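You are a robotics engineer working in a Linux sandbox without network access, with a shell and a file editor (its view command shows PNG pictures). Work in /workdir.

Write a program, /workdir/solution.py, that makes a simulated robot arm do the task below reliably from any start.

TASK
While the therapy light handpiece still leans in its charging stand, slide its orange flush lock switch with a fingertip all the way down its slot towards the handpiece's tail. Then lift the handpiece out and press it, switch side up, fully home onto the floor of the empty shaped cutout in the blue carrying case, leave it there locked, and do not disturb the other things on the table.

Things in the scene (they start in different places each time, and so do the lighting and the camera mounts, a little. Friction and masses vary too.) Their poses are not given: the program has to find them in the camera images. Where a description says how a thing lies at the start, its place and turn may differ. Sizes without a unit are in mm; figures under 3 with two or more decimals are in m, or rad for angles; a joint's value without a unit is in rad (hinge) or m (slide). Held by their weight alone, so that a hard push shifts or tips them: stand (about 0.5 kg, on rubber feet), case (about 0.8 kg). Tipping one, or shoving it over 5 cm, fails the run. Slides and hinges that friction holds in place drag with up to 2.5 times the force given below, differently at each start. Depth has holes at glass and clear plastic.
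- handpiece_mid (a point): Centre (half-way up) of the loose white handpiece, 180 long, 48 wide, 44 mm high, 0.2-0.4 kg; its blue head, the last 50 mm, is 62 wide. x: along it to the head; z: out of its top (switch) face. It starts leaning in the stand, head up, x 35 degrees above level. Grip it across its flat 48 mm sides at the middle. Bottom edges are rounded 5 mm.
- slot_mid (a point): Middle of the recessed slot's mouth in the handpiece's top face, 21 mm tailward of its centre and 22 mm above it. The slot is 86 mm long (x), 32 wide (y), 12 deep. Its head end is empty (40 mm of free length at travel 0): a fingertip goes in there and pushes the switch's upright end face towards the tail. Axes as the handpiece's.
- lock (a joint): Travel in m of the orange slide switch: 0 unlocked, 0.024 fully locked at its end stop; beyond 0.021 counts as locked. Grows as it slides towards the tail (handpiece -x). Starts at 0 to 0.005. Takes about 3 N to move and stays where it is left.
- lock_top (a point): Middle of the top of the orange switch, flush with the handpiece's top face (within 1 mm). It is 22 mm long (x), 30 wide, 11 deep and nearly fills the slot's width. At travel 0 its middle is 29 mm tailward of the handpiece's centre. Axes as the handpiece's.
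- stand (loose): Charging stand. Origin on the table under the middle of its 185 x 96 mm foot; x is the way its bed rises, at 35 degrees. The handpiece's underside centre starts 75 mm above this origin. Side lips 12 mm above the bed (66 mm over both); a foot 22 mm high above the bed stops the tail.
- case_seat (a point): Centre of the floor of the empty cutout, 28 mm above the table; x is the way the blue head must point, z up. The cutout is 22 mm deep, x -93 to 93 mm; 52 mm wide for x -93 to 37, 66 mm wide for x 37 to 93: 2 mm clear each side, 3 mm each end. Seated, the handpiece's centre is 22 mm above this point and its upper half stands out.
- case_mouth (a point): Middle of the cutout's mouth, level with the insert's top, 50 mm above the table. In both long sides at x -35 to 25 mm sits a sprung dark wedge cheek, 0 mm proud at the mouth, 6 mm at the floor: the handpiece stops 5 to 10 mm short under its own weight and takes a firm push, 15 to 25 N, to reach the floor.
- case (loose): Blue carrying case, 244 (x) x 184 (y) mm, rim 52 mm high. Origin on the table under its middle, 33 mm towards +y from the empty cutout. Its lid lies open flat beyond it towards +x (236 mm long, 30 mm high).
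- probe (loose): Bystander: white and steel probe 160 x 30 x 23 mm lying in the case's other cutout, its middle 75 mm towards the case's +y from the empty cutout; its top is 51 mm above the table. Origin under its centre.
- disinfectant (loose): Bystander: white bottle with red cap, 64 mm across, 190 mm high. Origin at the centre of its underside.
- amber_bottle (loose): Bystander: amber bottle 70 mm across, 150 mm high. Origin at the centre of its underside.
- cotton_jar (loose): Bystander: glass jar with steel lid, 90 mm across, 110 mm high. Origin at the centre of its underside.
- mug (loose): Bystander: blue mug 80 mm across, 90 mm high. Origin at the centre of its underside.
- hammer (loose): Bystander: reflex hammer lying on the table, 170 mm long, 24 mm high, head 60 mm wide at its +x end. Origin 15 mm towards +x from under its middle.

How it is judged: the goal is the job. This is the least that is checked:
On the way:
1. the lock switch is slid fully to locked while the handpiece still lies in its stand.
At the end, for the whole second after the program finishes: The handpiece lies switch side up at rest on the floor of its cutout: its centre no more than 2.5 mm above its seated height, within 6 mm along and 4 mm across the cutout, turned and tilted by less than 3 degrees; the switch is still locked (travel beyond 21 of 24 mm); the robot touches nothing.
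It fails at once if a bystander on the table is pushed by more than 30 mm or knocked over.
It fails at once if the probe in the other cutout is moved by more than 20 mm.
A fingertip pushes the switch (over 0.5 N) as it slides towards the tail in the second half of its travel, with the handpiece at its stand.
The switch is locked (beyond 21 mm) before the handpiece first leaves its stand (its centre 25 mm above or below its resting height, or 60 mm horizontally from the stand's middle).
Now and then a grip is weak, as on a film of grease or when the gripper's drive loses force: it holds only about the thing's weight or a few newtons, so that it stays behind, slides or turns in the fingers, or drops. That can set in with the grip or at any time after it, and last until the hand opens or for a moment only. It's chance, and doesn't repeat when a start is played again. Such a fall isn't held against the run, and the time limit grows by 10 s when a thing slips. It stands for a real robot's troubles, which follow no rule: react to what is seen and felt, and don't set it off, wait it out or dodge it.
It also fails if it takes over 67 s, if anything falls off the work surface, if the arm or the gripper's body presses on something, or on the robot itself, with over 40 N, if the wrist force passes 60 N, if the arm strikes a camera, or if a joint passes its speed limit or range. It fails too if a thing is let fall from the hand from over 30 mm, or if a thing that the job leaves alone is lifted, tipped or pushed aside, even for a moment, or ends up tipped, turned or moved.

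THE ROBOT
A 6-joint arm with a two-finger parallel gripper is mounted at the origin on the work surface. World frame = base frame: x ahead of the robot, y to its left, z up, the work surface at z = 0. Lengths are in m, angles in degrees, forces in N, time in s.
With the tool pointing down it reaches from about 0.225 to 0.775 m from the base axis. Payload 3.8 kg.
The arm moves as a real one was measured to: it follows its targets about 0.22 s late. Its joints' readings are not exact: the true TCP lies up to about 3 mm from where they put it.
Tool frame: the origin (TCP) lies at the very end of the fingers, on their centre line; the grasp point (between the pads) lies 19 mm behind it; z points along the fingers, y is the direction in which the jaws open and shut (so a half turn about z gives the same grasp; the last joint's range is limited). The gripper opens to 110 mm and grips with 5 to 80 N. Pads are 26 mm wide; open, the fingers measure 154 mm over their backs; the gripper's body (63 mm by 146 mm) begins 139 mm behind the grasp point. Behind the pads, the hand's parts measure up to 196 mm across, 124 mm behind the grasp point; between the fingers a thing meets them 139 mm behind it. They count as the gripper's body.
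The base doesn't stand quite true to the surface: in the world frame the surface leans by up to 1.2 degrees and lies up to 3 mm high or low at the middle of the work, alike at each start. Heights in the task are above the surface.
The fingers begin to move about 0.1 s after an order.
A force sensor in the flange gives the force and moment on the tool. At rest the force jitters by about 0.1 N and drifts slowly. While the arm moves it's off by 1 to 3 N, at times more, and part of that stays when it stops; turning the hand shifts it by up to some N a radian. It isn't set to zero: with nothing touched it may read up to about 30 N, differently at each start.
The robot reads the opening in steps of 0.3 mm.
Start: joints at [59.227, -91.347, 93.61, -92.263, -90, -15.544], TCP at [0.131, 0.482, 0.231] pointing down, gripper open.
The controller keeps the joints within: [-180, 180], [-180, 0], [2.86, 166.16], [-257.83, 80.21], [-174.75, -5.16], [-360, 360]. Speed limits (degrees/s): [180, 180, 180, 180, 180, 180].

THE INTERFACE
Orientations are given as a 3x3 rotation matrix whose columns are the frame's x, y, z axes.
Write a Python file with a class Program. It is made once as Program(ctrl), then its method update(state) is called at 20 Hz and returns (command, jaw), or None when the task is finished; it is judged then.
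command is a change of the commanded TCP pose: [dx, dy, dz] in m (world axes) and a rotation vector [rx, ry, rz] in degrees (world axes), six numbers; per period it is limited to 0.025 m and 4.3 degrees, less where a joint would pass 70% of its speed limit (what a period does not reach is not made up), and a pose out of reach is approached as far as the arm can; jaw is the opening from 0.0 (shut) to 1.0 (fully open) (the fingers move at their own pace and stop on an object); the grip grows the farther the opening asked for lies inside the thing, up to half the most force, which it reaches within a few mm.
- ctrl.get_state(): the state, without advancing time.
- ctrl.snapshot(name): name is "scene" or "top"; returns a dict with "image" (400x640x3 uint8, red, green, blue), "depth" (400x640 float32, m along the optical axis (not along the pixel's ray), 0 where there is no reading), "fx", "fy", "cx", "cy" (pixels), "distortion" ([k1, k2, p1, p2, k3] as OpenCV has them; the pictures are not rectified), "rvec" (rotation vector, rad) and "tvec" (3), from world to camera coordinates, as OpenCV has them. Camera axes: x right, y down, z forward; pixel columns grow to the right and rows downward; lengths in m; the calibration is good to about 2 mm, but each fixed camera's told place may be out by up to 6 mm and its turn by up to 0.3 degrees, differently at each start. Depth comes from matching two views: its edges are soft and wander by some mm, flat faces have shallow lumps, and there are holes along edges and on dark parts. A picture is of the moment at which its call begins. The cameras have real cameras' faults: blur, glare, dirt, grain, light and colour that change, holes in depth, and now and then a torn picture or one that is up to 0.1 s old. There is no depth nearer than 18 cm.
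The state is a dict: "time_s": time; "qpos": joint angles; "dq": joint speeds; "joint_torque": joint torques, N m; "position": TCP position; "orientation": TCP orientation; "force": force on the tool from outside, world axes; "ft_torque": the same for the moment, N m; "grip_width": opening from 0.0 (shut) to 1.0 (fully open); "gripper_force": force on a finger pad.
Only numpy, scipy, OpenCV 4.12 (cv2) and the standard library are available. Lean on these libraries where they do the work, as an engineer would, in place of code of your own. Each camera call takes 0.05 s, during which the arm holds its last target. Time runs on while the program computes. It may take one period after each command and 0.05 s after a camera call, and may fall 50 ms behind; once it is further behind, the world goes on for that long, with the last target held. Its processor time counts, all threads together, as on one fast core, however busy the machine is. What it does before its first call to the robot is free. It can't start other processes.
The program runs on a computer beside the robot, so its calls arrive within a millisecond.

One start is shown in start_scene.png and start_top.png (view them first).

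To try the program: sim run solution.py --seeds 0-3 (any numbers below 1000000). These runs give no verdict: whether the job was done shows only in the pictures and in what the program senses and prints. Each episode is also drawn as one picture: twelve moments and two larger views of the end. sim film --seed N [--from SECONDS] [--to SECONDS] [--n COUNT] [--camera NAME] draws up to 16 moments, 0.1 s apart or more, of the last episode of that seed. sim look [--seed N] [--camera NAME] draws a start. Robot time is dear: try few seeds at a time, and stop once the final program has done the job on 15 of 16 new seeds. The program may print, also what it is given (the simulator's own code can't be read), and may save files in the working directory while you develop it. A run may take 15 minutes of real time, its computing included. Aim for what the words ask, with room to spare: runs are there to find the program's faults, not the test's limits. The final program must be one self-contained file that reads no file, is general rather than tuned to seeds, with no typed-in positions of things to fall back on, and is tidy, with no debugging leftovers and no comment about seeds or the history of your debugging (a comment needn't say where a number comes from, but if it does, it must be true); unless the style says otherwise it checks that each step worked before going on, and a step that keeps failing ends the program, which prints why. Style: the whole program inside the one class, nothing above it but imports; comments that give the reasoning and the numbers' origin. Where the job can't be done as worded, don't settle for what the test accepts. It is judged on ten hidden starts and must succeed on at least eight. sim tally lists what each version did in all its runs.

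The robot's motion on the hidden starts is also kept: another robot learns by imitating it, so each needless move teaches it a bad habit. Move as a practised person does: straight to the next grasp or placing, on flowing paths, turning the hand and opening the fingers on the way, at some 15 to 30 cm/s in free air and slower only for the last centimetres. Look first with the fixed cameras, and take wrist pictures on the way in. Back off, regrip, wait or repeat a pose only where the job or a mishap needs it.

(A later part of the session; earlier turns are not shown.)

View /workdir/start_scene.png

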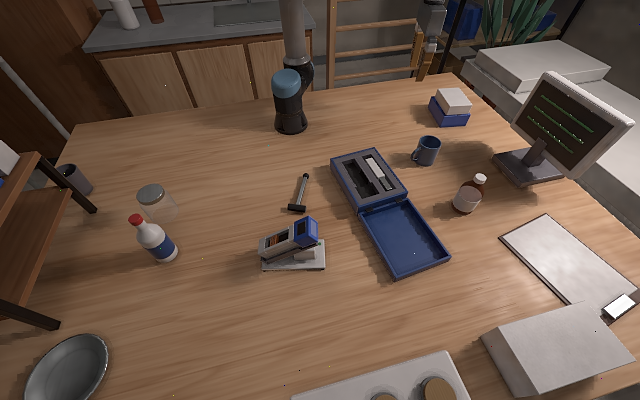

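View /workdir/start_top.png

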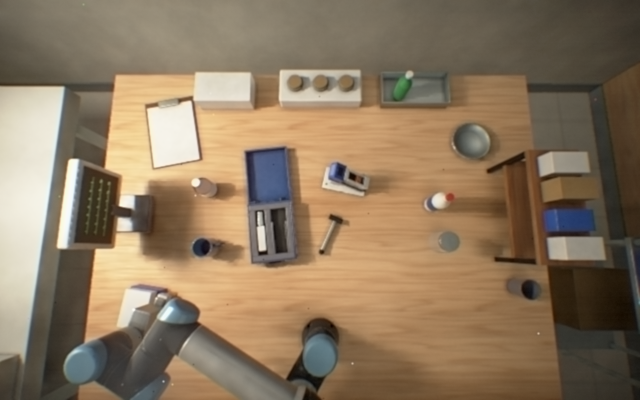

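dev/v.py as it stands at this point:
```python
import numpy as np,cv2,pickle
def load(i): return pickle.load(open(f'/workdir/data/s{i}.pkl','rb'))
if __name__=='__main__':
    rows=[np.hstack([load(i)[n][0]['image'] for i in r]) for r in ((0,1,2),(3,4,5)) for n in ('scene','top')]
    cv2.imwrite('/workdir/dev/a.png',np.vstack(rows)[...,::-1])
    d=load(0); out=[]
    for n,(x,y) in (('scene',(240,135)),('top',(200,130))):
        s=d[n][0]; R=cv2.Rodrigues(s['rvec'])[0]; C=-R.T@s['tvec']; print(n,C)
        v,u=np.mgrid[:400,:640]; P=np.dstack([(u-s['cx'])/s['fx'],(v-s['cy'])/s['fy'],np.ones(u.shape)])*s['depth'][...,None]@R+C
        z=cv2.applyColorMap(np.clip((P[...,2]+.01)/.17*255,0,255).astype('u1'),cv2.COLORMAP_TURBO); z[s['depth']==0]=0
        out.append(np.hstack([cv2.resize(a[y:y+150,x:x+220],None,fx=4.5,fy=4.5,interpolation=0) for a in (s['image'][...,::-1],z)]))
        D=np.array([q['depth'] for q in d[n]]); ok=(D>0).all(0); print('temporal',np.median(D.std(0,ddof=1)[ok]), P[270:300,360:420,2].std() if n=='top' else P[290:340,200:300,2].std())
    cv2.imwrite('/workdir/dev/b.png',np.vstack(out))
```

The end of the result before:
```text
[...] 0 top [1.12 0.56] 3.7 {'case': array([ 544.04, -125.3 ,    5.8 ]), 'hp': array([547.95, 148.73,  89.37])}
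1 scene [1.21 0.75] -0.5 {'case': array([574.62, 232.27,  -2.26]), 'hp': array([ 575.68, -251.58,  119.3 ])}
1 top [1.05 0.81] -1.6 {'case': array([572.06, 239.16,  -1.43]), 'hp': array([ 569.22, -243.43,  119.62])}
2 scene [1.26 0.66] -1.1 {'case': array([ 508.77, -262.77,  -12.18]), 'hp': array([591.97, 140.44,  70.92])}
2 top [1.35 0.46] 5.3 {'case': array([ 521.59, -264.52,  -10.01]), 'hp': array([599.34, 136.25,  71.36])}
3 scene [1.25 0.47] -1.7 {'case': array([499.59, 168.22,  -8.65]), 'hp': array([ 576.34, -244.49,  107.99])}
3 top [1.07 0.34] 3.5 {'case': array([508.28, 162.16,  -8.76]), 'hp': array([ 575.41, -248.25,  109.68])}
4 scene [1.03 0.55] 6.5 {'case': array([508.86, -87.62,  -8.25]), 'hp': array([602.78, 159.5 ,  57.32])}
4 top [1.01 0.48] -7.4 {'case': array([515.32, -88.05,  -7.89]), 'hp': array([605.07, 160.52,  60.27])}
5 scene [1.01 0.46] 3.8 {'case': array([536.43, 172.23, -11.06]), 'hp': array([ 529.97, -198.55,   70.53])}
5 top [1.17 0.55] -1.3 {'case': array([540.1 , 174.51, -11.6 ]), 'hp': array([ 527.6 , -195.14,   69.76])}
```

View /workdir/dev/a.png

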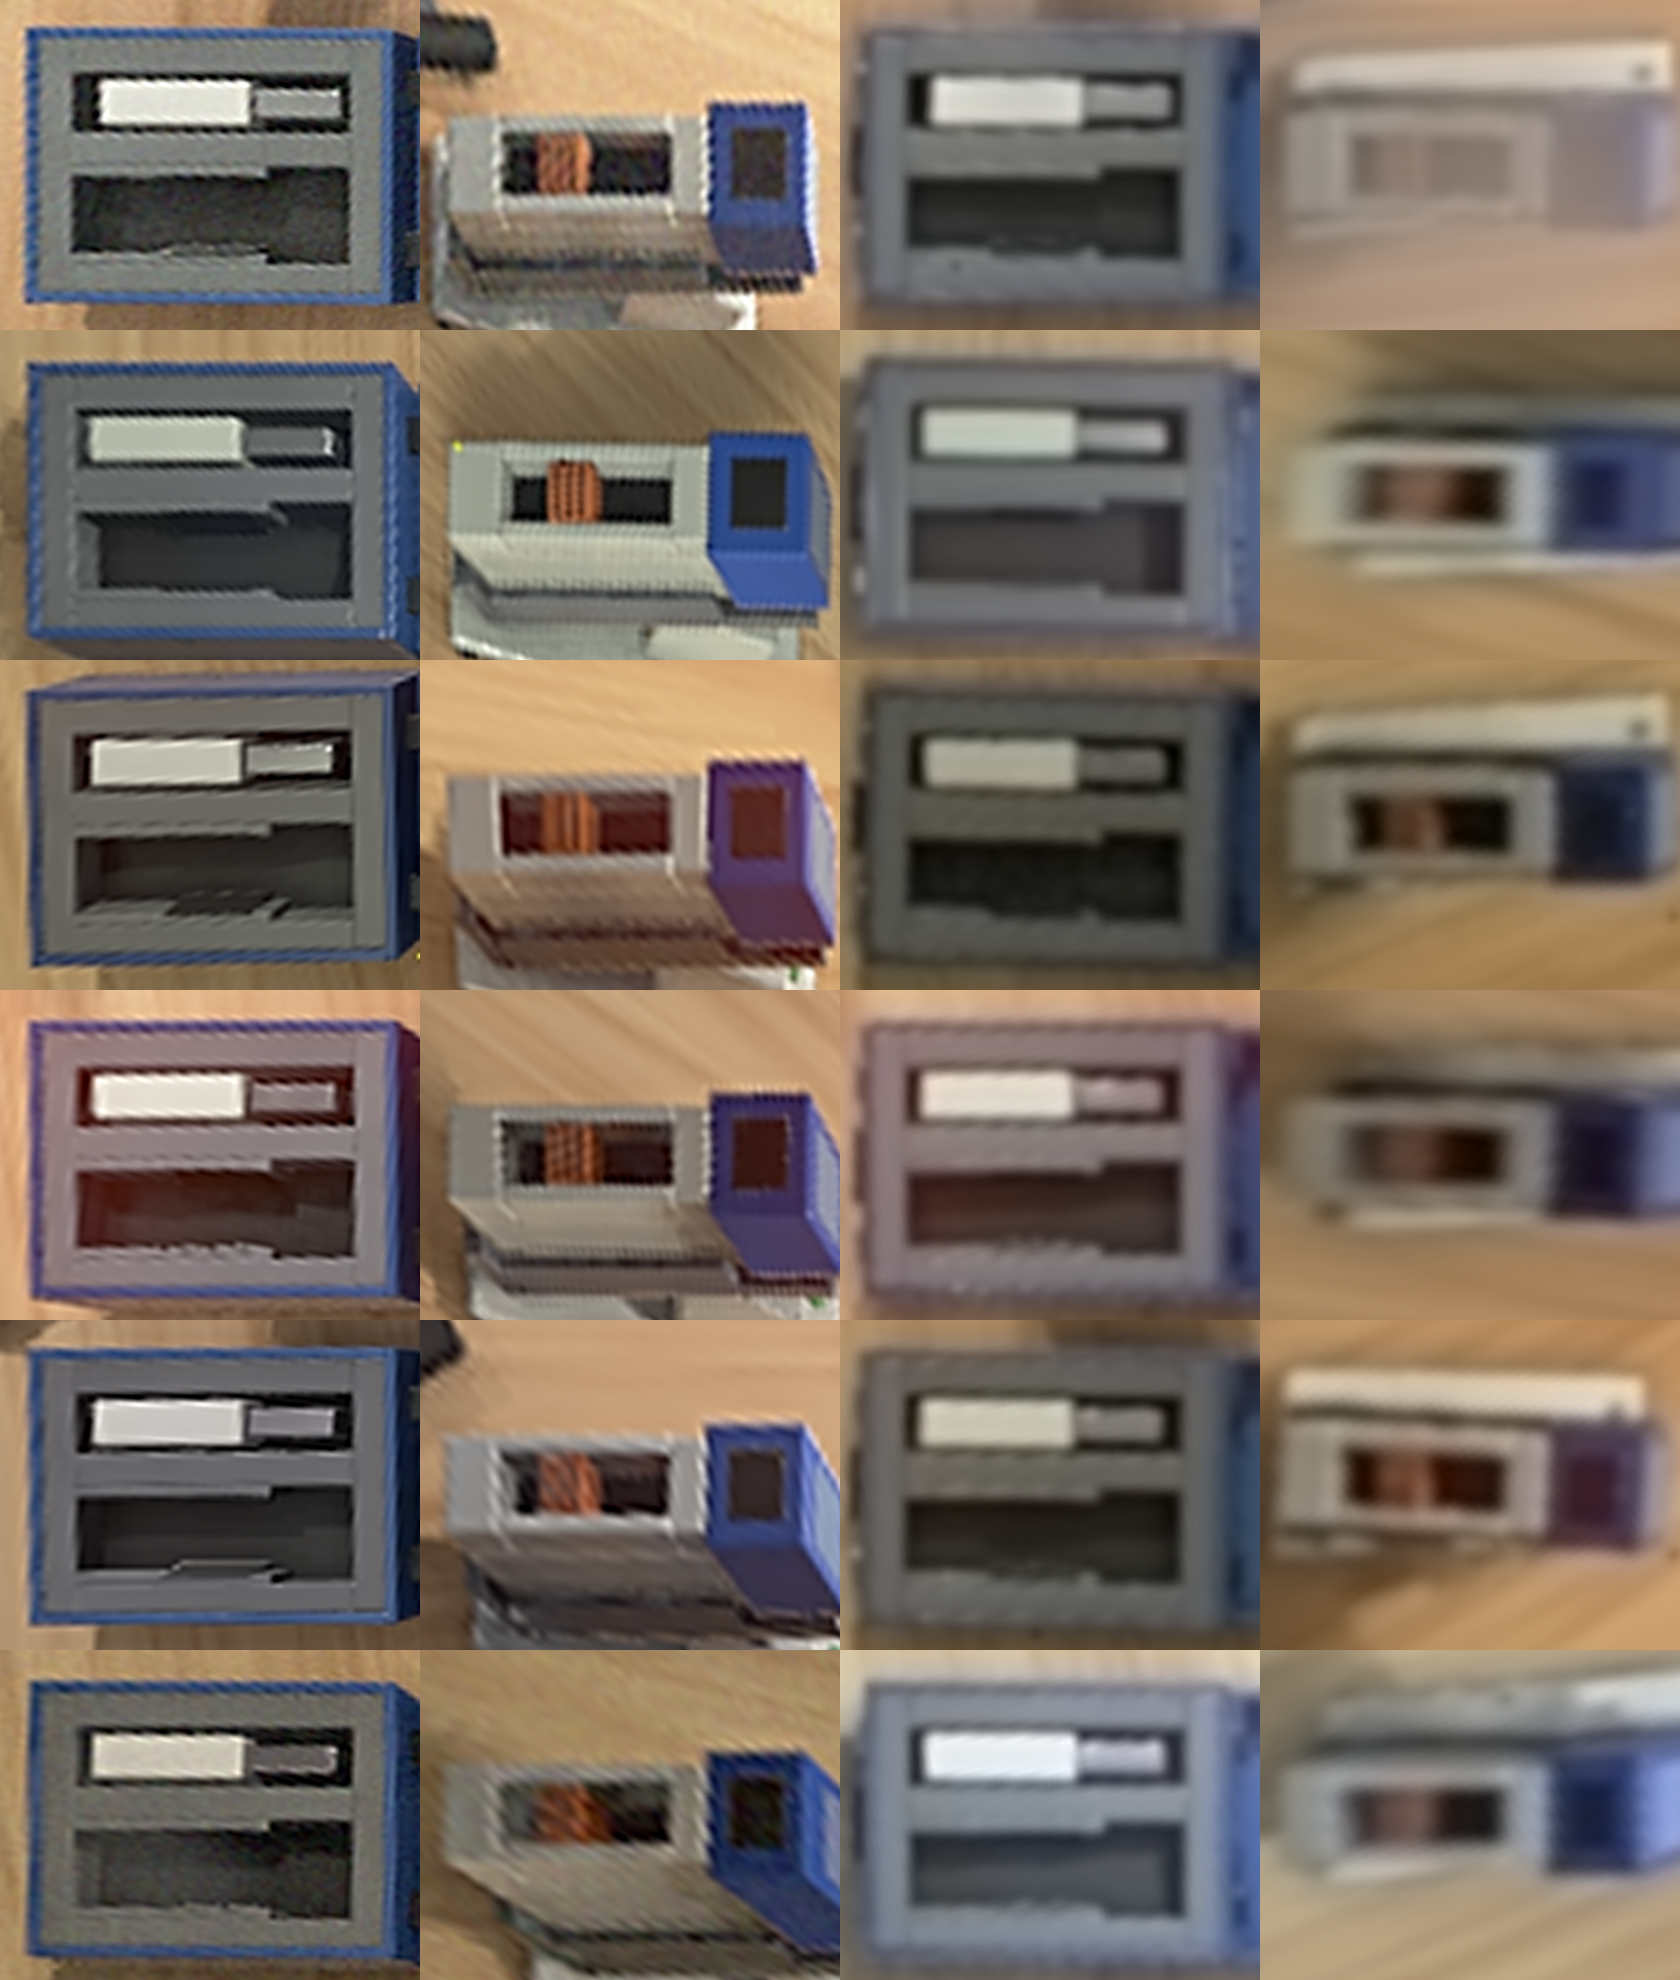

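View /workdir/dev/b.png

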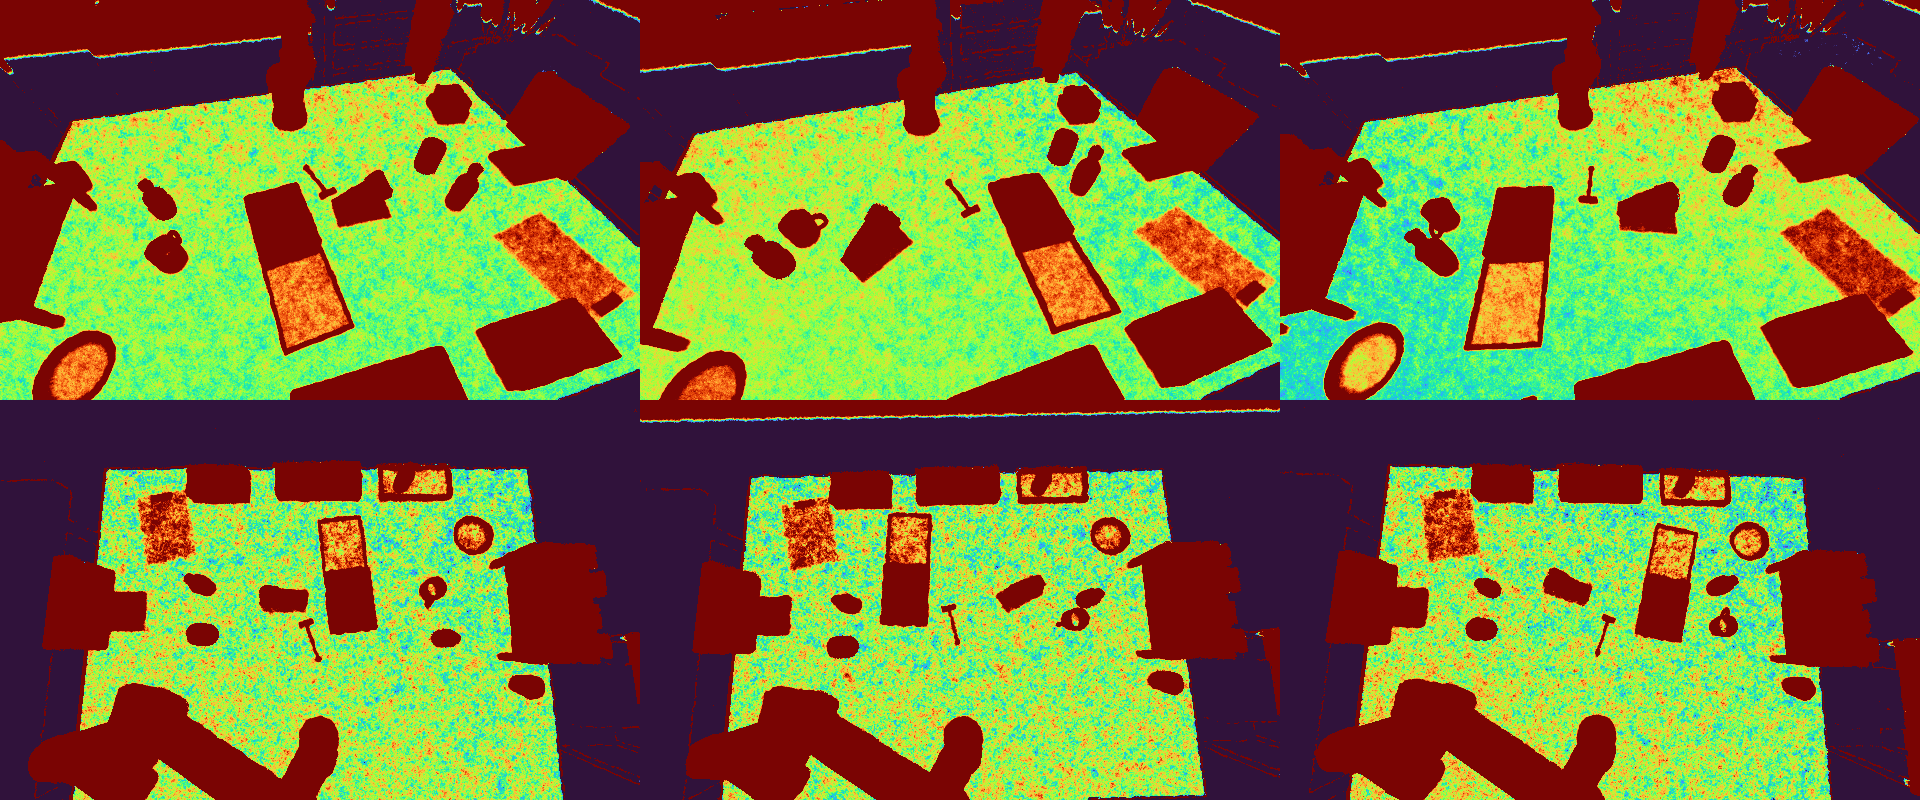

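```bash
cd /workdir; cat > dev/vision_part.py <<'E'
    # ------------------------------------------------------------------ geometry
    # A pose is a 4x4 matrix from a thing's own frame to the world.

    @staticmethod
    def _pose(position=(0, 0, 0), rotvec=(0, 0, 0)):
        pose = np.eye(4)
        pose[:3, :3] = cv2.Rodrigues(np.array(rotvec, float))[0]
        pose[:3, 3] = position
        return pose

    @staticmethod
    def _frame(position, heading, up):
        """Pose with z along `up` and x as near `heading` as that allows."""
        z = up / np.linalg.norm(up)
        y = np.cross(z, heading)
        y /= np.linalg.norm(y)
        return np.vstack([np.c_[np.cross(y, z), y, z, position], [0, 0, 0, 1]])

    @staticmethod
    def _shifted(pose, shift):
        pose = pose.copy()
        pose[:3, 3] += shift
        return pose

    @staticmethod
    def _to_world(pose, points):
        return np.asarray(points) @ pose[:3, :3].T + pose[:3, 3]

    @staticmethod
    def _to_local(pose, points):
        return (points - pose[:3, 3]) @ pose[:3, :3]

    @staticmethod
    def _turn(start, goal):
        """Rotation vector (world axes, rad) that turns one pose into another."""
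        return Rotation.from_matrix(goal[:3, :3] @ start[:3, :3].T).as_rotvec()

    @staticmethod
    def _box_distance(points, centre, half):
        out = np.abs(points - centre) - half
        return np.linalg.norm(np.maximum(out, 0), axis=-1) + np.minimum(out.max(-1), 0)

    @staticmethod
    def _box_points(centre, half, counts):
        axes = [np.linspace(c - h, c + h, n) for c, h, n in zip(centre, half, counts)]
        return np.stack(np.meshgrid(*axes), -1).reshape(-1, 3)

    def _piece_distance(self, points):
        """Signed distance from the handpiece's surface, in its own frame."""
        solid = np.minimum(self._box_distance(points, *self.BODY),
                           self._box_distance(points, *self.HEAD))
        return np.maximum(solid, -self._box_distance(points, *self.SLOT))

    @staticmethod
    def _outline(corners, z, pocket):
        """Cuts a level, anticlockwise polygon into stretches of about 25 mm (7 pixels).

        A row holds both ends and, for a pocket, the way the wall below the edge faces.
        """
        corners = np.c_[corners, np.full(len(corners), z)]
        rows = []
        for a, b in zip(corners, np.roll(corners, -1, 0)):
            length = np.linalg.norm(b - a)
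            wall = np.cross([0, 0, 1], b - a) / length * pocket
            # The last 3 mm are left out: corners are blurred.
            cuts = np.linspace(0.003, length - 0.003, round(length / 0.025) + 1) / length
            rows += [[a + (b - a) * s, a + (b - a) * t, wall] for s, t in zip(cuts, cuts[1:])]
        return np.array(rows)

    @staticmethod
    def _rectangle(x0, x1, y0, y1):
        return [(x0, y0), (x1, y0), (x1, y1), (x0, y1)]

    def _build_models(self):
        rectangle, outline = self._rectangle, self._outline
        self.piece_edges = np.vstack([
            outline(rectangle(-0.090, 0.040, -0.024, 0.024), self.TOP, False),
            outline(rectangle(0.040, 0.090, -0.031, 0.031), self.TOP, False),
            outline(rectangle(-0.064, 0.022, -0.016, 0.016), self.TOP, True),
            # The dark window on the head, measured in the pictures.
            outline(rectangle(0.051, 0.079, -0.018, 0.018), self.TOP, False)])
        # The case is described from the middle of the empty cutout's mouth.
        side = [(-0.093, -0.026), (0.037, -0.026), (0.037, -0.033), (0.093, -0.033)]
        self.case_edges = np.vstack([
            outline(side + [(x, -y) for x, y in side[::-1]], 0, True),
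            outline(rectangle(-0.122, 0.122, -0.059, 0.125), 0.002, False),
            outline(rectangle(-0.118, 0.118, -0.055, 0.121), 0.001, False),
            # The probe's cutout and the 4 mm rim above were measured in the pictures.
            outline(rectangle(-0.093, 0.093, 0.056, 0.094), 0, True)])
        self.piece_points = np.vstack([self._box_points(*self.BODY, (10, 3, 2)),
                                       self._box_points(*self.HEAD, (3, 4, 2))])

    # -------------------------------------------------------------------- seeing

    def _look(self, name, frames=1):
        """A camera's picture and its depth as world points, from one frame or three.

        The median of three is rid of torn frames and of some of the grain.
        """
        shots = [self.ctrl.snapshot(name) for _ in range(frames)]
        shot = shots[0]

        def merged(key):
            if frames == 1:
                return shot[key]
            a, b, c = (s[key] for s in shots)
            return np.maximum(np.minimum(a, b), np.minimum(np.maximum(a, b), c))

        depth = merged("depth")
        lens = np.array([[shot["fx"], 0, shot["cx"]], [0, shot["fy"], shot["cy"]], [0, 0, 1]])
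        distortion = np.asarray(shot["distortion"], float)
        if name not in self.rays:
            xy = cv2.initInverseRectificationMap(lens, distortion, None, np.eye(3),
                                                 depth.shape[::-1], cv2.CV_32FC1)
            self.rays[name] = cv2.merge([*xy, np.ones_like(depth)])
        told = np.linalg.inv(self._pose(shot["tvec"], shot["rvec"]))
        pose = self.camera_fix.get(name, np.eye(4)) @ told
        cloud = cv2.transform(self.rays[name] * depth[..., None], pose[:3])
        # Only what the arm could reach or run into matters.
        valid = (depth > 0) & (cv2.inRange(cloud, (0.05, -0.65, -0.04), (0.85, 0.65, 0.3)) > 0)
        # Where depth jumps by over 25 mm within 3 pixels its points float between the faces.
        jump = cv2.morphologyEx(depth, cv2.MORPH_GRADIENT, np.ones((3, 3), np.uint8))
        image = merged("image")
        index = np.flatnonzero(valid)
        return SimpleNamespace(
            name=name, pose=pose, lens=lens, distortion=distortion, depth=depth,
            image=image.astype(np.float32), points=cloud.reshape(-1, 3).take(index, 0),
            colours=image.reshape(-1, 3).take(index, 0), solid=jump.take(index) < 0.025)

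    def _project(self, view, points):
        local = self._to_local(view.pose, points.reshape(-1, 3))
        pixels = cv2.projectPoints(local, np.zeros(3), np.zeros(3), view.lens, view.distortion)[0]
        return pixels.reshape(points.shape[:-1] + (2,))

    @staticmethod
    def _sample(image, pixels, mode=cv2.INTER_LINEAR):
        grid = pixels.reshape(len(pixels), -1, 2).astype(np.float32)
        return cv2.remap(image, grid, None, mode).reshape(pixels.shape[:-1] + image.shape[2:])

    def _depth_beyond(self, view, points):
        """How far behind each point the camera sees a surface; 0 at holes in the depth."""
        seen = self._sample(view.depth, self._project(view, points), cv2.INTER_NEAREST)
        return np.where(seen > 0, seen - self._to_local(view.pose, points)[..., 2], 0)

    def _find_table(self, view):
        """Frame lying in the table's surface, under the middle of what is seen of it."""
        points = view.points[::7].astype(float)
        design = np.c_[points[:, :2], np.ones(len(points))]
        plane = np.zeros(3)
        for band in (0.03, 0.012, 0.007, 0.005, 0.005):
            near = np.abs(design @ plane - points[:, 2]) < band
            plane = np.linalg.lstsq(design[near], points[near, 2], rcond=None)[0]
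        return self._frame(points[near].mean(0), [1, 0, 0], np.r_[-plane[:2], 1])

    def _blobs(self, points, table):
        """Groups points that hang together seen from above.

        Gives each group's points, its frame on the table (x along it), length and width.
        """
        if not len(points):
            return
        flat = self._to_local(table, points)[:, :2].astype(np.float32)
        cells = tuple(((flat - flat.min(0)) / 0.005).astype(int).T + 2)
        grid = np.zeros(np.max(cells, 1) + 3, np.uint8)
        grid[cells] = 1
        for operation in (cv2.MORPH_CLOSE, cv2.MORPH_OPEN):
            grid = cv2.morphologyEx(grid, operation, np.ones((3, 3), np.uint8))
        labels = cv2.connectedComponents(grid)[1][cells]
        for label in np.flatnonzero(np.bincount(labels)[1:] > 80) + 1:
            centre, size, angle = cv2.minAreaRect(flat[labels == label])
            angle = np.radians(angle + 90 * (size[1] > size[0]))
            yield (points[labels == label], table @ self._pose([*centre, 0], [0, 0, angle]),
                   max(size), min(size))

    def _edge_terms(self, view, pose, edges, reach):
        """Looks up to `reach` pixels to either side of the model's edges for the picture's.

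        Gives places, the directions in which they are measured, gaps and weights.
        """
        ends = self._to_world(pose, edges[:, :2])
        sight = view.pose[:3, 3] - ends.mean(1)
        # Where a pocket's wall shows, its foot is easily taken for its lip.
        usable = np.sum(edges[:, 2] @ pose[:3, :3].T * sight, 1) <= 0
        usable &= self._depth_beyond(view, ends).min(1) > -0.015
        if not usable.any():
            return np.zeros((0, 3)), np.zeros((0, 3)), np.zeros(0), np.zeros(0)
        ends, middle = ends[usable], ends[usable].mean(1)
        across = np.cross(ends[:, 1] - ends[:, 0], sight[usable])
        across /= np.linalg.norm(across, axis=1, keepdims=True)
        a, b = self._project(view, ends).transpose(1, 0, 2)
        normal = (b - a)[:, ::-1] * [1, -1]
        normal /= np.linalg.norm(normal, axis=1, keepdims=True)
        moved = self._project(view, middle + 0.001 * across) - self._project(view, middle)
        pixels_per_m = 1000 * np.sum(moved * normal, 1)
        steps = np.arange(-reach - 0.5, reach + 0.55, 0.1)
        line = np.linspace(a, b, 8, axis=1)
        grid = line[:, :, None] + normal[:, None, None] * steps[:, None]
        profile = self._sample(view.image, grid, cv2.INTER_CUBIC).mean(1)
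        contrast = np.linalg.norm(profile[:, 10:] - profile[:, :-10], axis=2)
        best = contrast.argmax(1)
        peaked = (best > 0) & (best < contrast.shape[1] - 1)
        weight = peaked * np.minimum(contrast.max(1) / 25, 1)
        return middle, across, steps[best + 5] / pixels_per_m, weight

    def _depth_terms(self, points, pose, band):
        """The same terms for depth points within `band` of the handpiece's faces."""
        local = self._to_local(pose, points)
        gap = self._piece_distance(local)
        near = np.abs(gap) < band
        local, gap = local[near], gap[near]
        normal = (self._piece_distance(local[:, None] + 1e-4 * np.eye(3)) - gap[:, None]) / 1e-4
        # Depth is lumpy, so that some 30 points are worth one stretch of edge.
        return points[near], normal @ pose[:3, :3].T, gap, np.full(len(gap), 0.03)

    def _fit(self, pose, views, edges, points=None, freedom=None, reaches=(2, 2, 1.5, 1, 1, 1)):
        """Refines a pose by robust Gauss-Newton steps on picture edges and depth points.

        The columns of `freedom` are the allowed (shift, turn) motions; `reaches` is the
        search distance of each step in pixels, which are about 3.5 mm.
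        """
        freedom = np.eye(6) if freedom is None else freedom
        for reach in reaches:
            terms = [self._edge_terms(view, pose, edges, reach) for view in views if reach <= 2]
            if points is not None:
                terms.append(self._depth_terms(points, pose, 0.002 + 0.0035 * reach))
            place, normal, gap, weight = map(np.concatenate, zip(*terms))
            slope = np.c_[normal, np.cross(place - pose[:3, 3], normal)] @ freedom
            step = np.zeros(freedom.shape[1])
            for _ in range(4):
                robust = slope.T * weight / (1 + ((gap - slope @ step) / (0.0012 * reach)) ** 2)
                step = np.linalg.solve(robust @ slope + 1e-5 * np.eye(len(step)), robust @ gap)
            step = freedom @ step
            pose = self._shifted(pose, step[:3]) @ self._pose(rotvec=step[3:] @ pose[:3, :3])
        return pose

    @staticmethod
    def _sliding_on(table):
        """The motions of a thing that stands on the table."""
        return block_diag(table[:3, :2], table[:3, 2:3])

    def _find_case(self, view, table):
        """Pose of the cutout's mouth: the case is the one 244 x 184 mm slab 50 mm high."""
        height = self._to_local(table, view.points)[:, 2]
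        slab = view.points[view.solid & (np.abs(height - 0.05) < 0.009)]
        for _, base, length, width in self._blobs(slab, table):
            if abs(length - 0.244) > 0.03 or abs(width - 0.184) > 0.03:
                continue
            # The empty cutout, where most floor 28 mm high shows, lies on the case's -y side.
            floor = self._to_local(base, view.points[np.abs(height - 0.028) < 0.006])
            floor = floor[np.all(np.abs(floor[:, :2]) < [0.1, 0.07], 1)]
            if len(floor) < 50:
                continue
            if np.median(floor[:, 1]) > 0:
                base = base @ self._pose(rotvec=[0, 0, np.pi])
            return self._fit(base @ self._pose([0, -0.033, 0.05]), [view], self.case_edges,
                             freedom=self._sliding_on(table))
        return None

    def _find_piece_in_stand(self, view, table):
        """Pose of the handpiece: the one long, narrow thing that rises at 35 degrees."""
        height = self._to_local(table, view.points)[:, 2]
        raised = view.points[view.solid & (height > 0.062) & (height < 0.18)]
        for points, base, length, width in self._blobs(raised, table):
            if not (0.11 < length < 0.2 and 0.035 < width < 0.095):
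                continue
            local = self._to_local(base, points)
            if np.cov(local[:, 0], local[:, 2])[0, 1] < 0:
                base = base @ self._pose(rotvec=[0, 0, np.pi])
            # What shows above 62 mm is centred about 15 mm tailward of the stand's origin.
            pose = (base @ self._pose([0.015, 0, 0.075], [0, -np.radians(35), 0])
                    @ self._pose([0, 0, self.TOP]))
            sliding = self._sliding_on(table)
            pose = self._fit(pose, [], None, points[::2], sliding, (6, 4, 3))
            points = points[self._to_local(pose, points)[:, 2] > -0.006]  # above the lips
            pose = self._fit(pose, [view], self.piece_edges, points, sliding)
            on_faces = np.abs(self._piece_distance(self._to_local(pose, points))) < 0.005
            if on_faces.sum() > max(100, 0.7 * len(points)):
                return pose
        return None

    def _switch_travel(self, views, piece):
        """The switch's travel, from where the slot is most orange; None if it is hidden."""
        x, y = np.mgrid[-0.070:0.0001:0.0005, -0.008:0.0081:0.004]
        strip = self._to_world(piece, np.dstack([x, y, np.full_like(x, self.TOP)]))
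        readings = []
        for view in views:
            if np.mean(self._depth_beyond(view, strip) < -0.015) > 0.25:
                continue
            red, green, blue = self._sample(view.image, self._project(view, strip)).mean(1).T
            orange = np.convolve(red - (green + blue) / 2, np.ones(45) / 45, "valid")  # 22 mm
            readings.append((np.ptp(orange), -0.029 - x[orange.argmax() + 22, 0]))
        contrast, travel = max(readings, default=(0, None))
        return travel if contrast > 8 else None

E
cat > dev/head0.py <<'E'
from types import SimpleNamespace
import cv2
import numpy as np
from scipy.linalg import block_diag
from scipy.spatial.transform import Rotation
class Program:
    TOP=.022
    BODY=((0,0,0),(.09,.024,.022)); HEAD=((.065,0,0),(.025,.031,.022)); SLOT=((-.021,0,.022),(.043,.016,.012))
    def __init__(s,c): s.ctrl=c; s.rays={}; s.camera_fix={}; s._build_models()
E
cat dev/head0.py dev/vision_part.py > dev/vis.py
cat > dev/p2.py <<'E'
import numpy as np,cv2,time
from vis import Program
from v import load
np.set_printoptions(precision=2,suppress=True,linewidth=200)
class C:
    def __init__(s,d): s.d=d; s.i=0
    def snapshot(s,n): s.i+=1; return s.d[n][s.i%len(s.d[n])]
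rows=[]
yaw=lambda T:np.degrees(np.arctan2(T[1,0],T[0,0]))
for i in range(6):
    P=Program(C(load(i))); row=[]; rel=[]
    for n in ('scene','top'):
        t=time.process_time(); v=P._look(n,3); t1=time.process_time(); tb=P._find_table(v); c=P._find_case(v,tb); h=P._find_piece_in_stand(v,tb); t2=time.process_time()
        r=np.linalg.inv(c)@h
        print(i,n,c[:3,3]*1e3,'%.2f'%yaw(c),h[:3,3]*1e3,'%.2f'%yaw(h),'rel',(h-c)[:2,3]*1e3,'dist %.1f'%(np.linalg.norm(r[:3,3])*1e3),P._switch_travel([v],h),'t %.3f %.3f'%(t1-t,t2-t1))
        yy,xx=np.mgrid[110:-110:-.667,-140:140:.667]/1000
        for T,k,oy,z,E in ((c,1,.033,0,P.case_edges),(h,.75,0,.022,P.piece_edges)):
            im=cv2.remap(v.image,P._project(v,P._to_world(T,np.dstack([xx*k,yy*k+oy,xx*0+z]))).astype('f4'),None,2)
            for e in E:
                for q in e[:2]: cv2.circle(im,(round((q[0]/k*1000+140)/.667),round((110-(q[1]-oy)/k*1000)/.667)),1,(0,255,0),-1)
            row.append(im)
    rows.append(np.hstack(row))
cv2.imwrite('dev/a.png',np.vstack(rows[1:]+[np.mean(rows,0)])[...,::-1].clip(0,255).astype('u1'))
E
OMP_NUM_THREADS=1 python3 dev/p2.py
```

View /workdir/dev/a.png

```text
0 scene [ 535.03 -161.15   57.68] 5.83 [539.7  131.21 104.56] 88.91 rel [  4.68 292.36] dist 296.1 0.0020000000000000052 t 0.078 0.036
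0 top [ 541.   -159.94   53.2 ] 5.57 [540.19 133.27  99.25] 91.87 rel [ -0.81 293.22] dist 296.8 -0.0014999999999999979 t 0.045 0.027
1 scene [573.61 194.32  53.57] -2.16 [ 579.35 -265.12   91.22] 119.36 rel [   5.75 -459.44] dist 461.0 -0.0014999999999999979 t 0.045 0.033
1 top [568.18 208.99  53.12] -1.94 [ 567.48 -259.48   89.41] 115.87 rel [  -0.71 -468.47] dist 469.9 -0.007999999999999997 t 0.045 0.024
2 scene [ 502.41 -296.45   44.94] -11.37 [584.6  126.16  95.48] 71.34 rel [ 82.19 422.6 ] dist 433.5 -0.000499999999999997 t 0.045 0.032
2 top [ 508.62 -299.47   53.41] -11.02 [582.75 127.07 101.93] 69.26 rel [ 74.13 426.54] dist 435.6 -0.0019999999999999983 t 0.044 0.026
3 scene [496.45 131.62  49.43] -8.42 [ 577.72 -258.02   91.24] 108.38 rel [  81.27 -389.64] dist 400.2 -0.0019999999999999983 t 0.045 0.034
3 top [493.14 131.    54.55] -9.72 [ 576.95 -261.48   96.97] 107.60 rel [  83.81 -392.47] dist 403.6 -0.006999999999999996 t 0.046 0.029
4 scene [ 505.88 -121.38   55.57] -7.90 [593.17 146.62 102.76] 57.24 rel [ 87.28 268.  ] dist 285.8 -0.0029999999999999923 t 0.045 0.032
4 top [ 504.74 -122.39   42.04] -8.24 [594.02 146.05  89.  ] 57.14 rel [ 89.29 268.44] dist 286.8 -0.004999999999999994 t 0.044 0.027
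5 scene [530.42 136.02  55.5 ] -11.29 [ 523.26 -212.16   95.84] 70.91 rel [  -7.16 -348.18] dist 350.6 -0.0024999999999999988 t 0.044 0.032
5 top [529.72 141.4   51.03] -13.41 [ 519.56 -208.48   90.44] 69.64 rel [ -10.16 -349.88] dist 352.2 -0.000499999999999997 t 0.045 0.026
```

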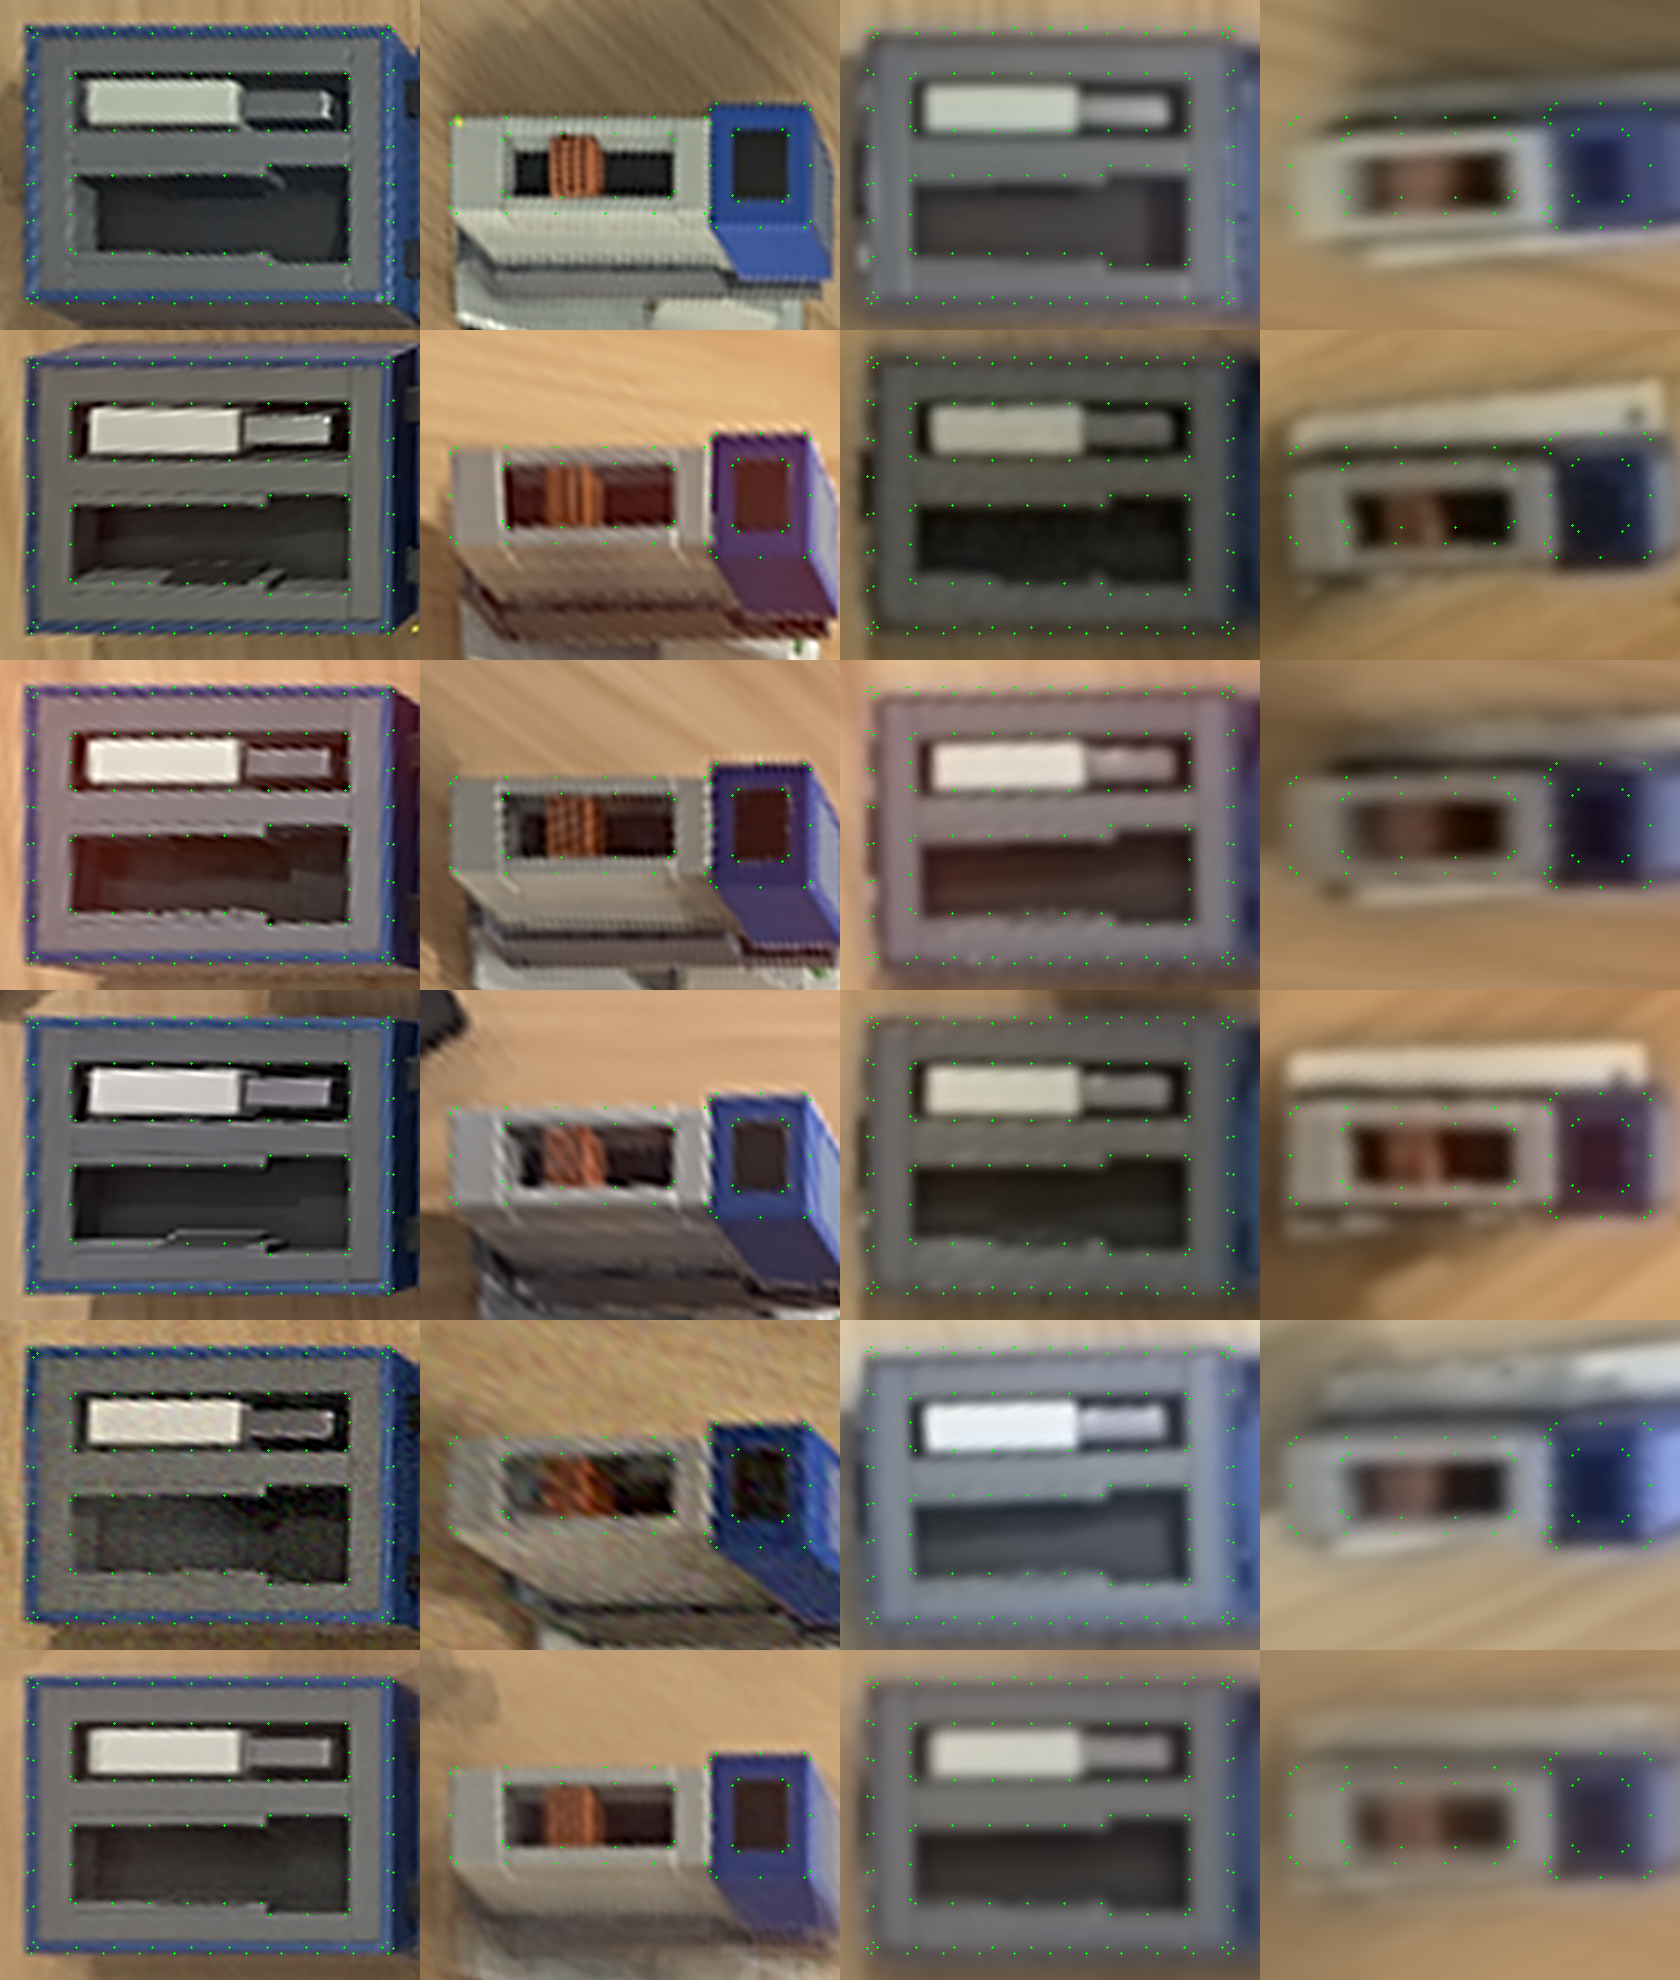

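```bash
cd /workdir; python3 - <<'E'
s=open('dev/vision_part.py').read()
a=s.index('    @staticmethod\n    def _outline'); b=s.index('        self.piece_points')
s=s[:a]+'''    @staticmethod
    def _outline(corners, z, wall):
        """Cuts a level, anticlockwise polygon into stretches of about 25 mm (7 pixels).

        The wall below it faces outward (1) or inward (-1), or there is none (0).
        A row holds a stretch's two ends and its wall's normal.
        """
        corners = np.c_[corners, np.full(len(corners), z)]
        rows = []
        for a, b in zip(corners, np.roll(corners, -1, 0)):
            length = np.linalg.norm(b - a)
            normal = np.cross(b - a, [0, 0, wall]) / length
            # The last 3 mm are left out: corners are blurred.
            cuts = np.linspace(0.003, length - 0.003, round(length / 0.025) + 1) / length
            rows += [[a + (b - a) * s, a + (b - a) * t, normal] for s, t in zip(cuts, cuts[1:])]
        return np.array(rows)

    @staticmethod
    def _rectangle(x0, x1, y0, y1):
        return [(x0, y0), (x1, y0), (x1, y1), (x0, y1)]

    def _build_models(self):
        rectangle, outline = self._rectangle, self._outline
        self.piece_edges = np.vstack([
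            outline(rectangle(-0.090, 0.040, -0.024, 0.024), self.TOP, 1),
            outline(rectangle(0.040, 0.090, -0.031, 0.031), self.TOP, 1),
            outline(rectangle(-0.064, 0.022, -0.016, 0.016), self.TOP, -1),
            # The dark window on the head, measured in the pictures.
            outline(rectangle(0.051, 0.079, -0.018, 0.018), self.TOP, 0)])
        # The case is described from the middle of the empty cutout's mouth.
        side = [(-0.093, -0.026), (0.037, -0.026), (0.037, -0.033), (0.093, -0.033)]
        self.case_edges = np.vstack([
            outline(side + [(x, -y) for x, y in side[::-1]], 0, -1),
            outline(rectangle(-0.122, 0.122, -0.059, 0.125), 0.002, 1),
            # Its foot: this is the outline just where the outer wall shows.
            outline(rectangle(-0.122, 0.122, -0.059, 0.125), -0.05, -1),
            # The inside of the rim and the probe's cutout, measured in the pictures.
            outline(rectangle(-0.118, 0.118, -0.055, 0.121), 0.001, 0),
            outline(rectangle(-0.093, 0.093, 0.056, 0.094), 0, -1)])
'''+s[b:]
s=s.replace("# Where a pocket's wall shows, its foot is easily taken for its lip.","# Where a wall shows, its foot is easily taken for its upper edge.")
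a=s.index("        profile = self._sample(view.image, grid"); b=s.index("    def _depth_terms")
s=s[:a]+'''        # Blur is even only in linear light (gamma 2.2). Full trust goes to a step of 4% of white
        # or 10 mm of depth per pixel; depth's edges wander, and so count for less.
        light = (np.maximum(self._sample(view.image, grid, cv2.INTER_CUBIC), 0) / 255) ** 2.2
        depth = self._sample(view.filled_depth, grid, cv2.INTER_CUBIC)[..., None]
        gaps, weights = [], []
        for signal, trust in ((light / 0.04, self.SHARPNESS[view.name]), (depth / 0.01, self.DW)):
            profile = signal.mean(1)
            contrast = np.linalg.norm(profile[:, 10:] - profile[:, :-10], axis=2)
            best = contrast.argmax(1)
            peaked = (best > 0) & (best < contrast.shape[1] - 1)
            gaps.append(steps[best + 5] / pixels_per_m)
            weights.append(trust * peaked * np.minimum(contrast.max(1), 1))
        return (np.tile(middle, (2, 1)), np.tile(across, (2, 1)),
                np.concatenate(gaps), np.concatenate(weights))

'''+s[b:]
s=s.replace("depth=depth,\n","depth=depth,\n            filled_depth=np.where(depth > 0, depth, cv2.medianBlur(depth, 3)),\n")
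open('dev/vision_part.py','w').write(s)
E
cat dev/head0.py dev/vision_part.py > dev/vis.py
cat > dev/p3.py <<'E'
import numpy as np,cv2,time
from vis import Program
from v import load
np.set_printoptions(precision=1,suppress=True,linewidth=200,floatmode='fixed',sign=' ')
class C:
    def __init__(s,d): s.d=d; s.i=0
    def snapshot(s,n): s.i+=1; return s.d[n][s.i%len(s.d[n])]
yaw=lambda T:np.degrees(np.arctan2(T[1,0],T[0,0]))
res={}
for nm,sh,dw in (('col',1,0),('dep',0,1),('mix',1,.5)):
  o=[]
  for i in range(6):
    P=Program(C(load(i))); P.SHARPNESS=dict(scene=sh,top=sh*(.3 if dw else 1)); P.DW=dw
    for n in ('scene','top'):
        v=P._look(n,3); tb=P._find_table(v); c=P._find_case(v,tb); h=P._find_piece_in_stand(v,tb)
        o.append(np.r_[c[:2,3]*1e3,yaw(c),h[:2,3]*1e3,yaw(h),P._switch_travel([v],h)*1e3])
  res[nm]=o=np.array(o).reshape(6,2,7); d=o[:,1]-o[:,0]
  print(nm,'top-scene, rel, travel'); print(np.c_[d[:,:6],d[:,3:5]-d[:,:2],o[:,:,6]])
for k in (0,1): print('dep-col',k); print((res['dep']-res['col'])[:,k,:6])
E
OMP_NUM_THREADS=1 python3 dev/p3.py
```

```text
col top-scene, rel, travel
[[  0.9   3.5  -0.7   7.0   2.3  -1.0   6.1  -1.1   2.0  -1.5]
 [ -6.3  15.2   0.0 -10.1   5.9  -4.9  -3.8  -9.3  -1.5  -9.0]
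 [  3.0  -0.4   1.5   8.1  -2.3  -0.3   5.1  -1.9  -0.5  -1.5]
 [ -4.1  -5.6   1.1   1.5  -3.4  -0.6   5.6   2.2  -2.0  -7.0]
 [ -3.7  -0.3  -0.9   1.1   0.3  -1.4   4.8   0.6  -3.5  -4.0]
 [ -2.8   5.6  -2.0  -2.3   2.0  -0.1   0.4  -3.6  -2.5  -1.5]]
dep top-scene, rel, travel
[[ 14.2   2.2  -0.6   8.8   3.1   0.2  -5.4   0.9   1.5  -1.0]
 [ -2.0   9.7  -1.6  -4.8   6.4  -0.4  -2.8  -3.3  -2.0 -11.5]
 [ 15.7  -5.5   1.2  11.2  -2.5  -0.2  -4.6   3.0  -2.0  -2.0]
 [  2.5  -5.2  -0.1   2.7  -3.6   0.5   0.2   1.6  -2.5  -9.0]
 [ 13.2  -2.7  -0.2   4.3  -2.7   1.1  -8.9  -0.0  -3.5  -5.5]
 [  1.2   2.4  -0.5  -2.3   4.9  -0.0  -3.5   2.5  -7.5  -2.5]]
mix top-scene, rel, travel
[[ 11.5   2.5  -0.6   7.9   2.5   0.0  -3.6  -0.0   2.0  -1.0]
 [ -5.8  12.4   0.3  -9.1   4.8  -5.3  -3.3  -7.5  -2.0 -11.0]
 [ 14.3  -6.2   1.5   9.5  -3.1  -0.9  -4.8   3.0  -0.5  -2.0]
 [ -2.1  -4.0  -0.1   2.7  -3.5   0.5   4.8   0.5  -2.0  -8.0]
 [ -1.8  -1.8  -0.6   1.7  -0.1  -1.5   3.4   1.7  -3.5  -4.5]
 [ -0.4   2.8  -0.6  -2.8   1.9  -0.2  -2.4  -0.9  -2.0  -2.0]]
dep-col 0
[[-1.4 -0.6  0.2 -0.4 -0.9 -0.3]
 [-1.9  2.4  1.4  0.2 -0.1 -0.2]
 [-1.4 -1.5  0.3 -0.3 -1.5  0.9]
 [-2.6 -1.4  1.0  0.3 -0.5 -0.2]
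 [-5.4 -1.2 -0.4 -0.7  0.4  0.6]
 [-1.1  1.4 -0.1 -1.2 -3.1  0.3]]
dep-col 1
[[11.9 -1.8  0.3  1.4 -0.1  0.9]
 [ 2.4 -3.1 -0.2  5.5  0.4  4.2]
 [11.4 -6.6 -0.1  2.8 -1.7  1.0]
 [ 4.0 -1.0 -0.1  1.4 -0.6  0.9]
 [11.5 -3.5  0.3  2.5 -2.6  3.1]
 [ 2.9 -1.8  1.4 -1.2 -0.2  0.3]]
```

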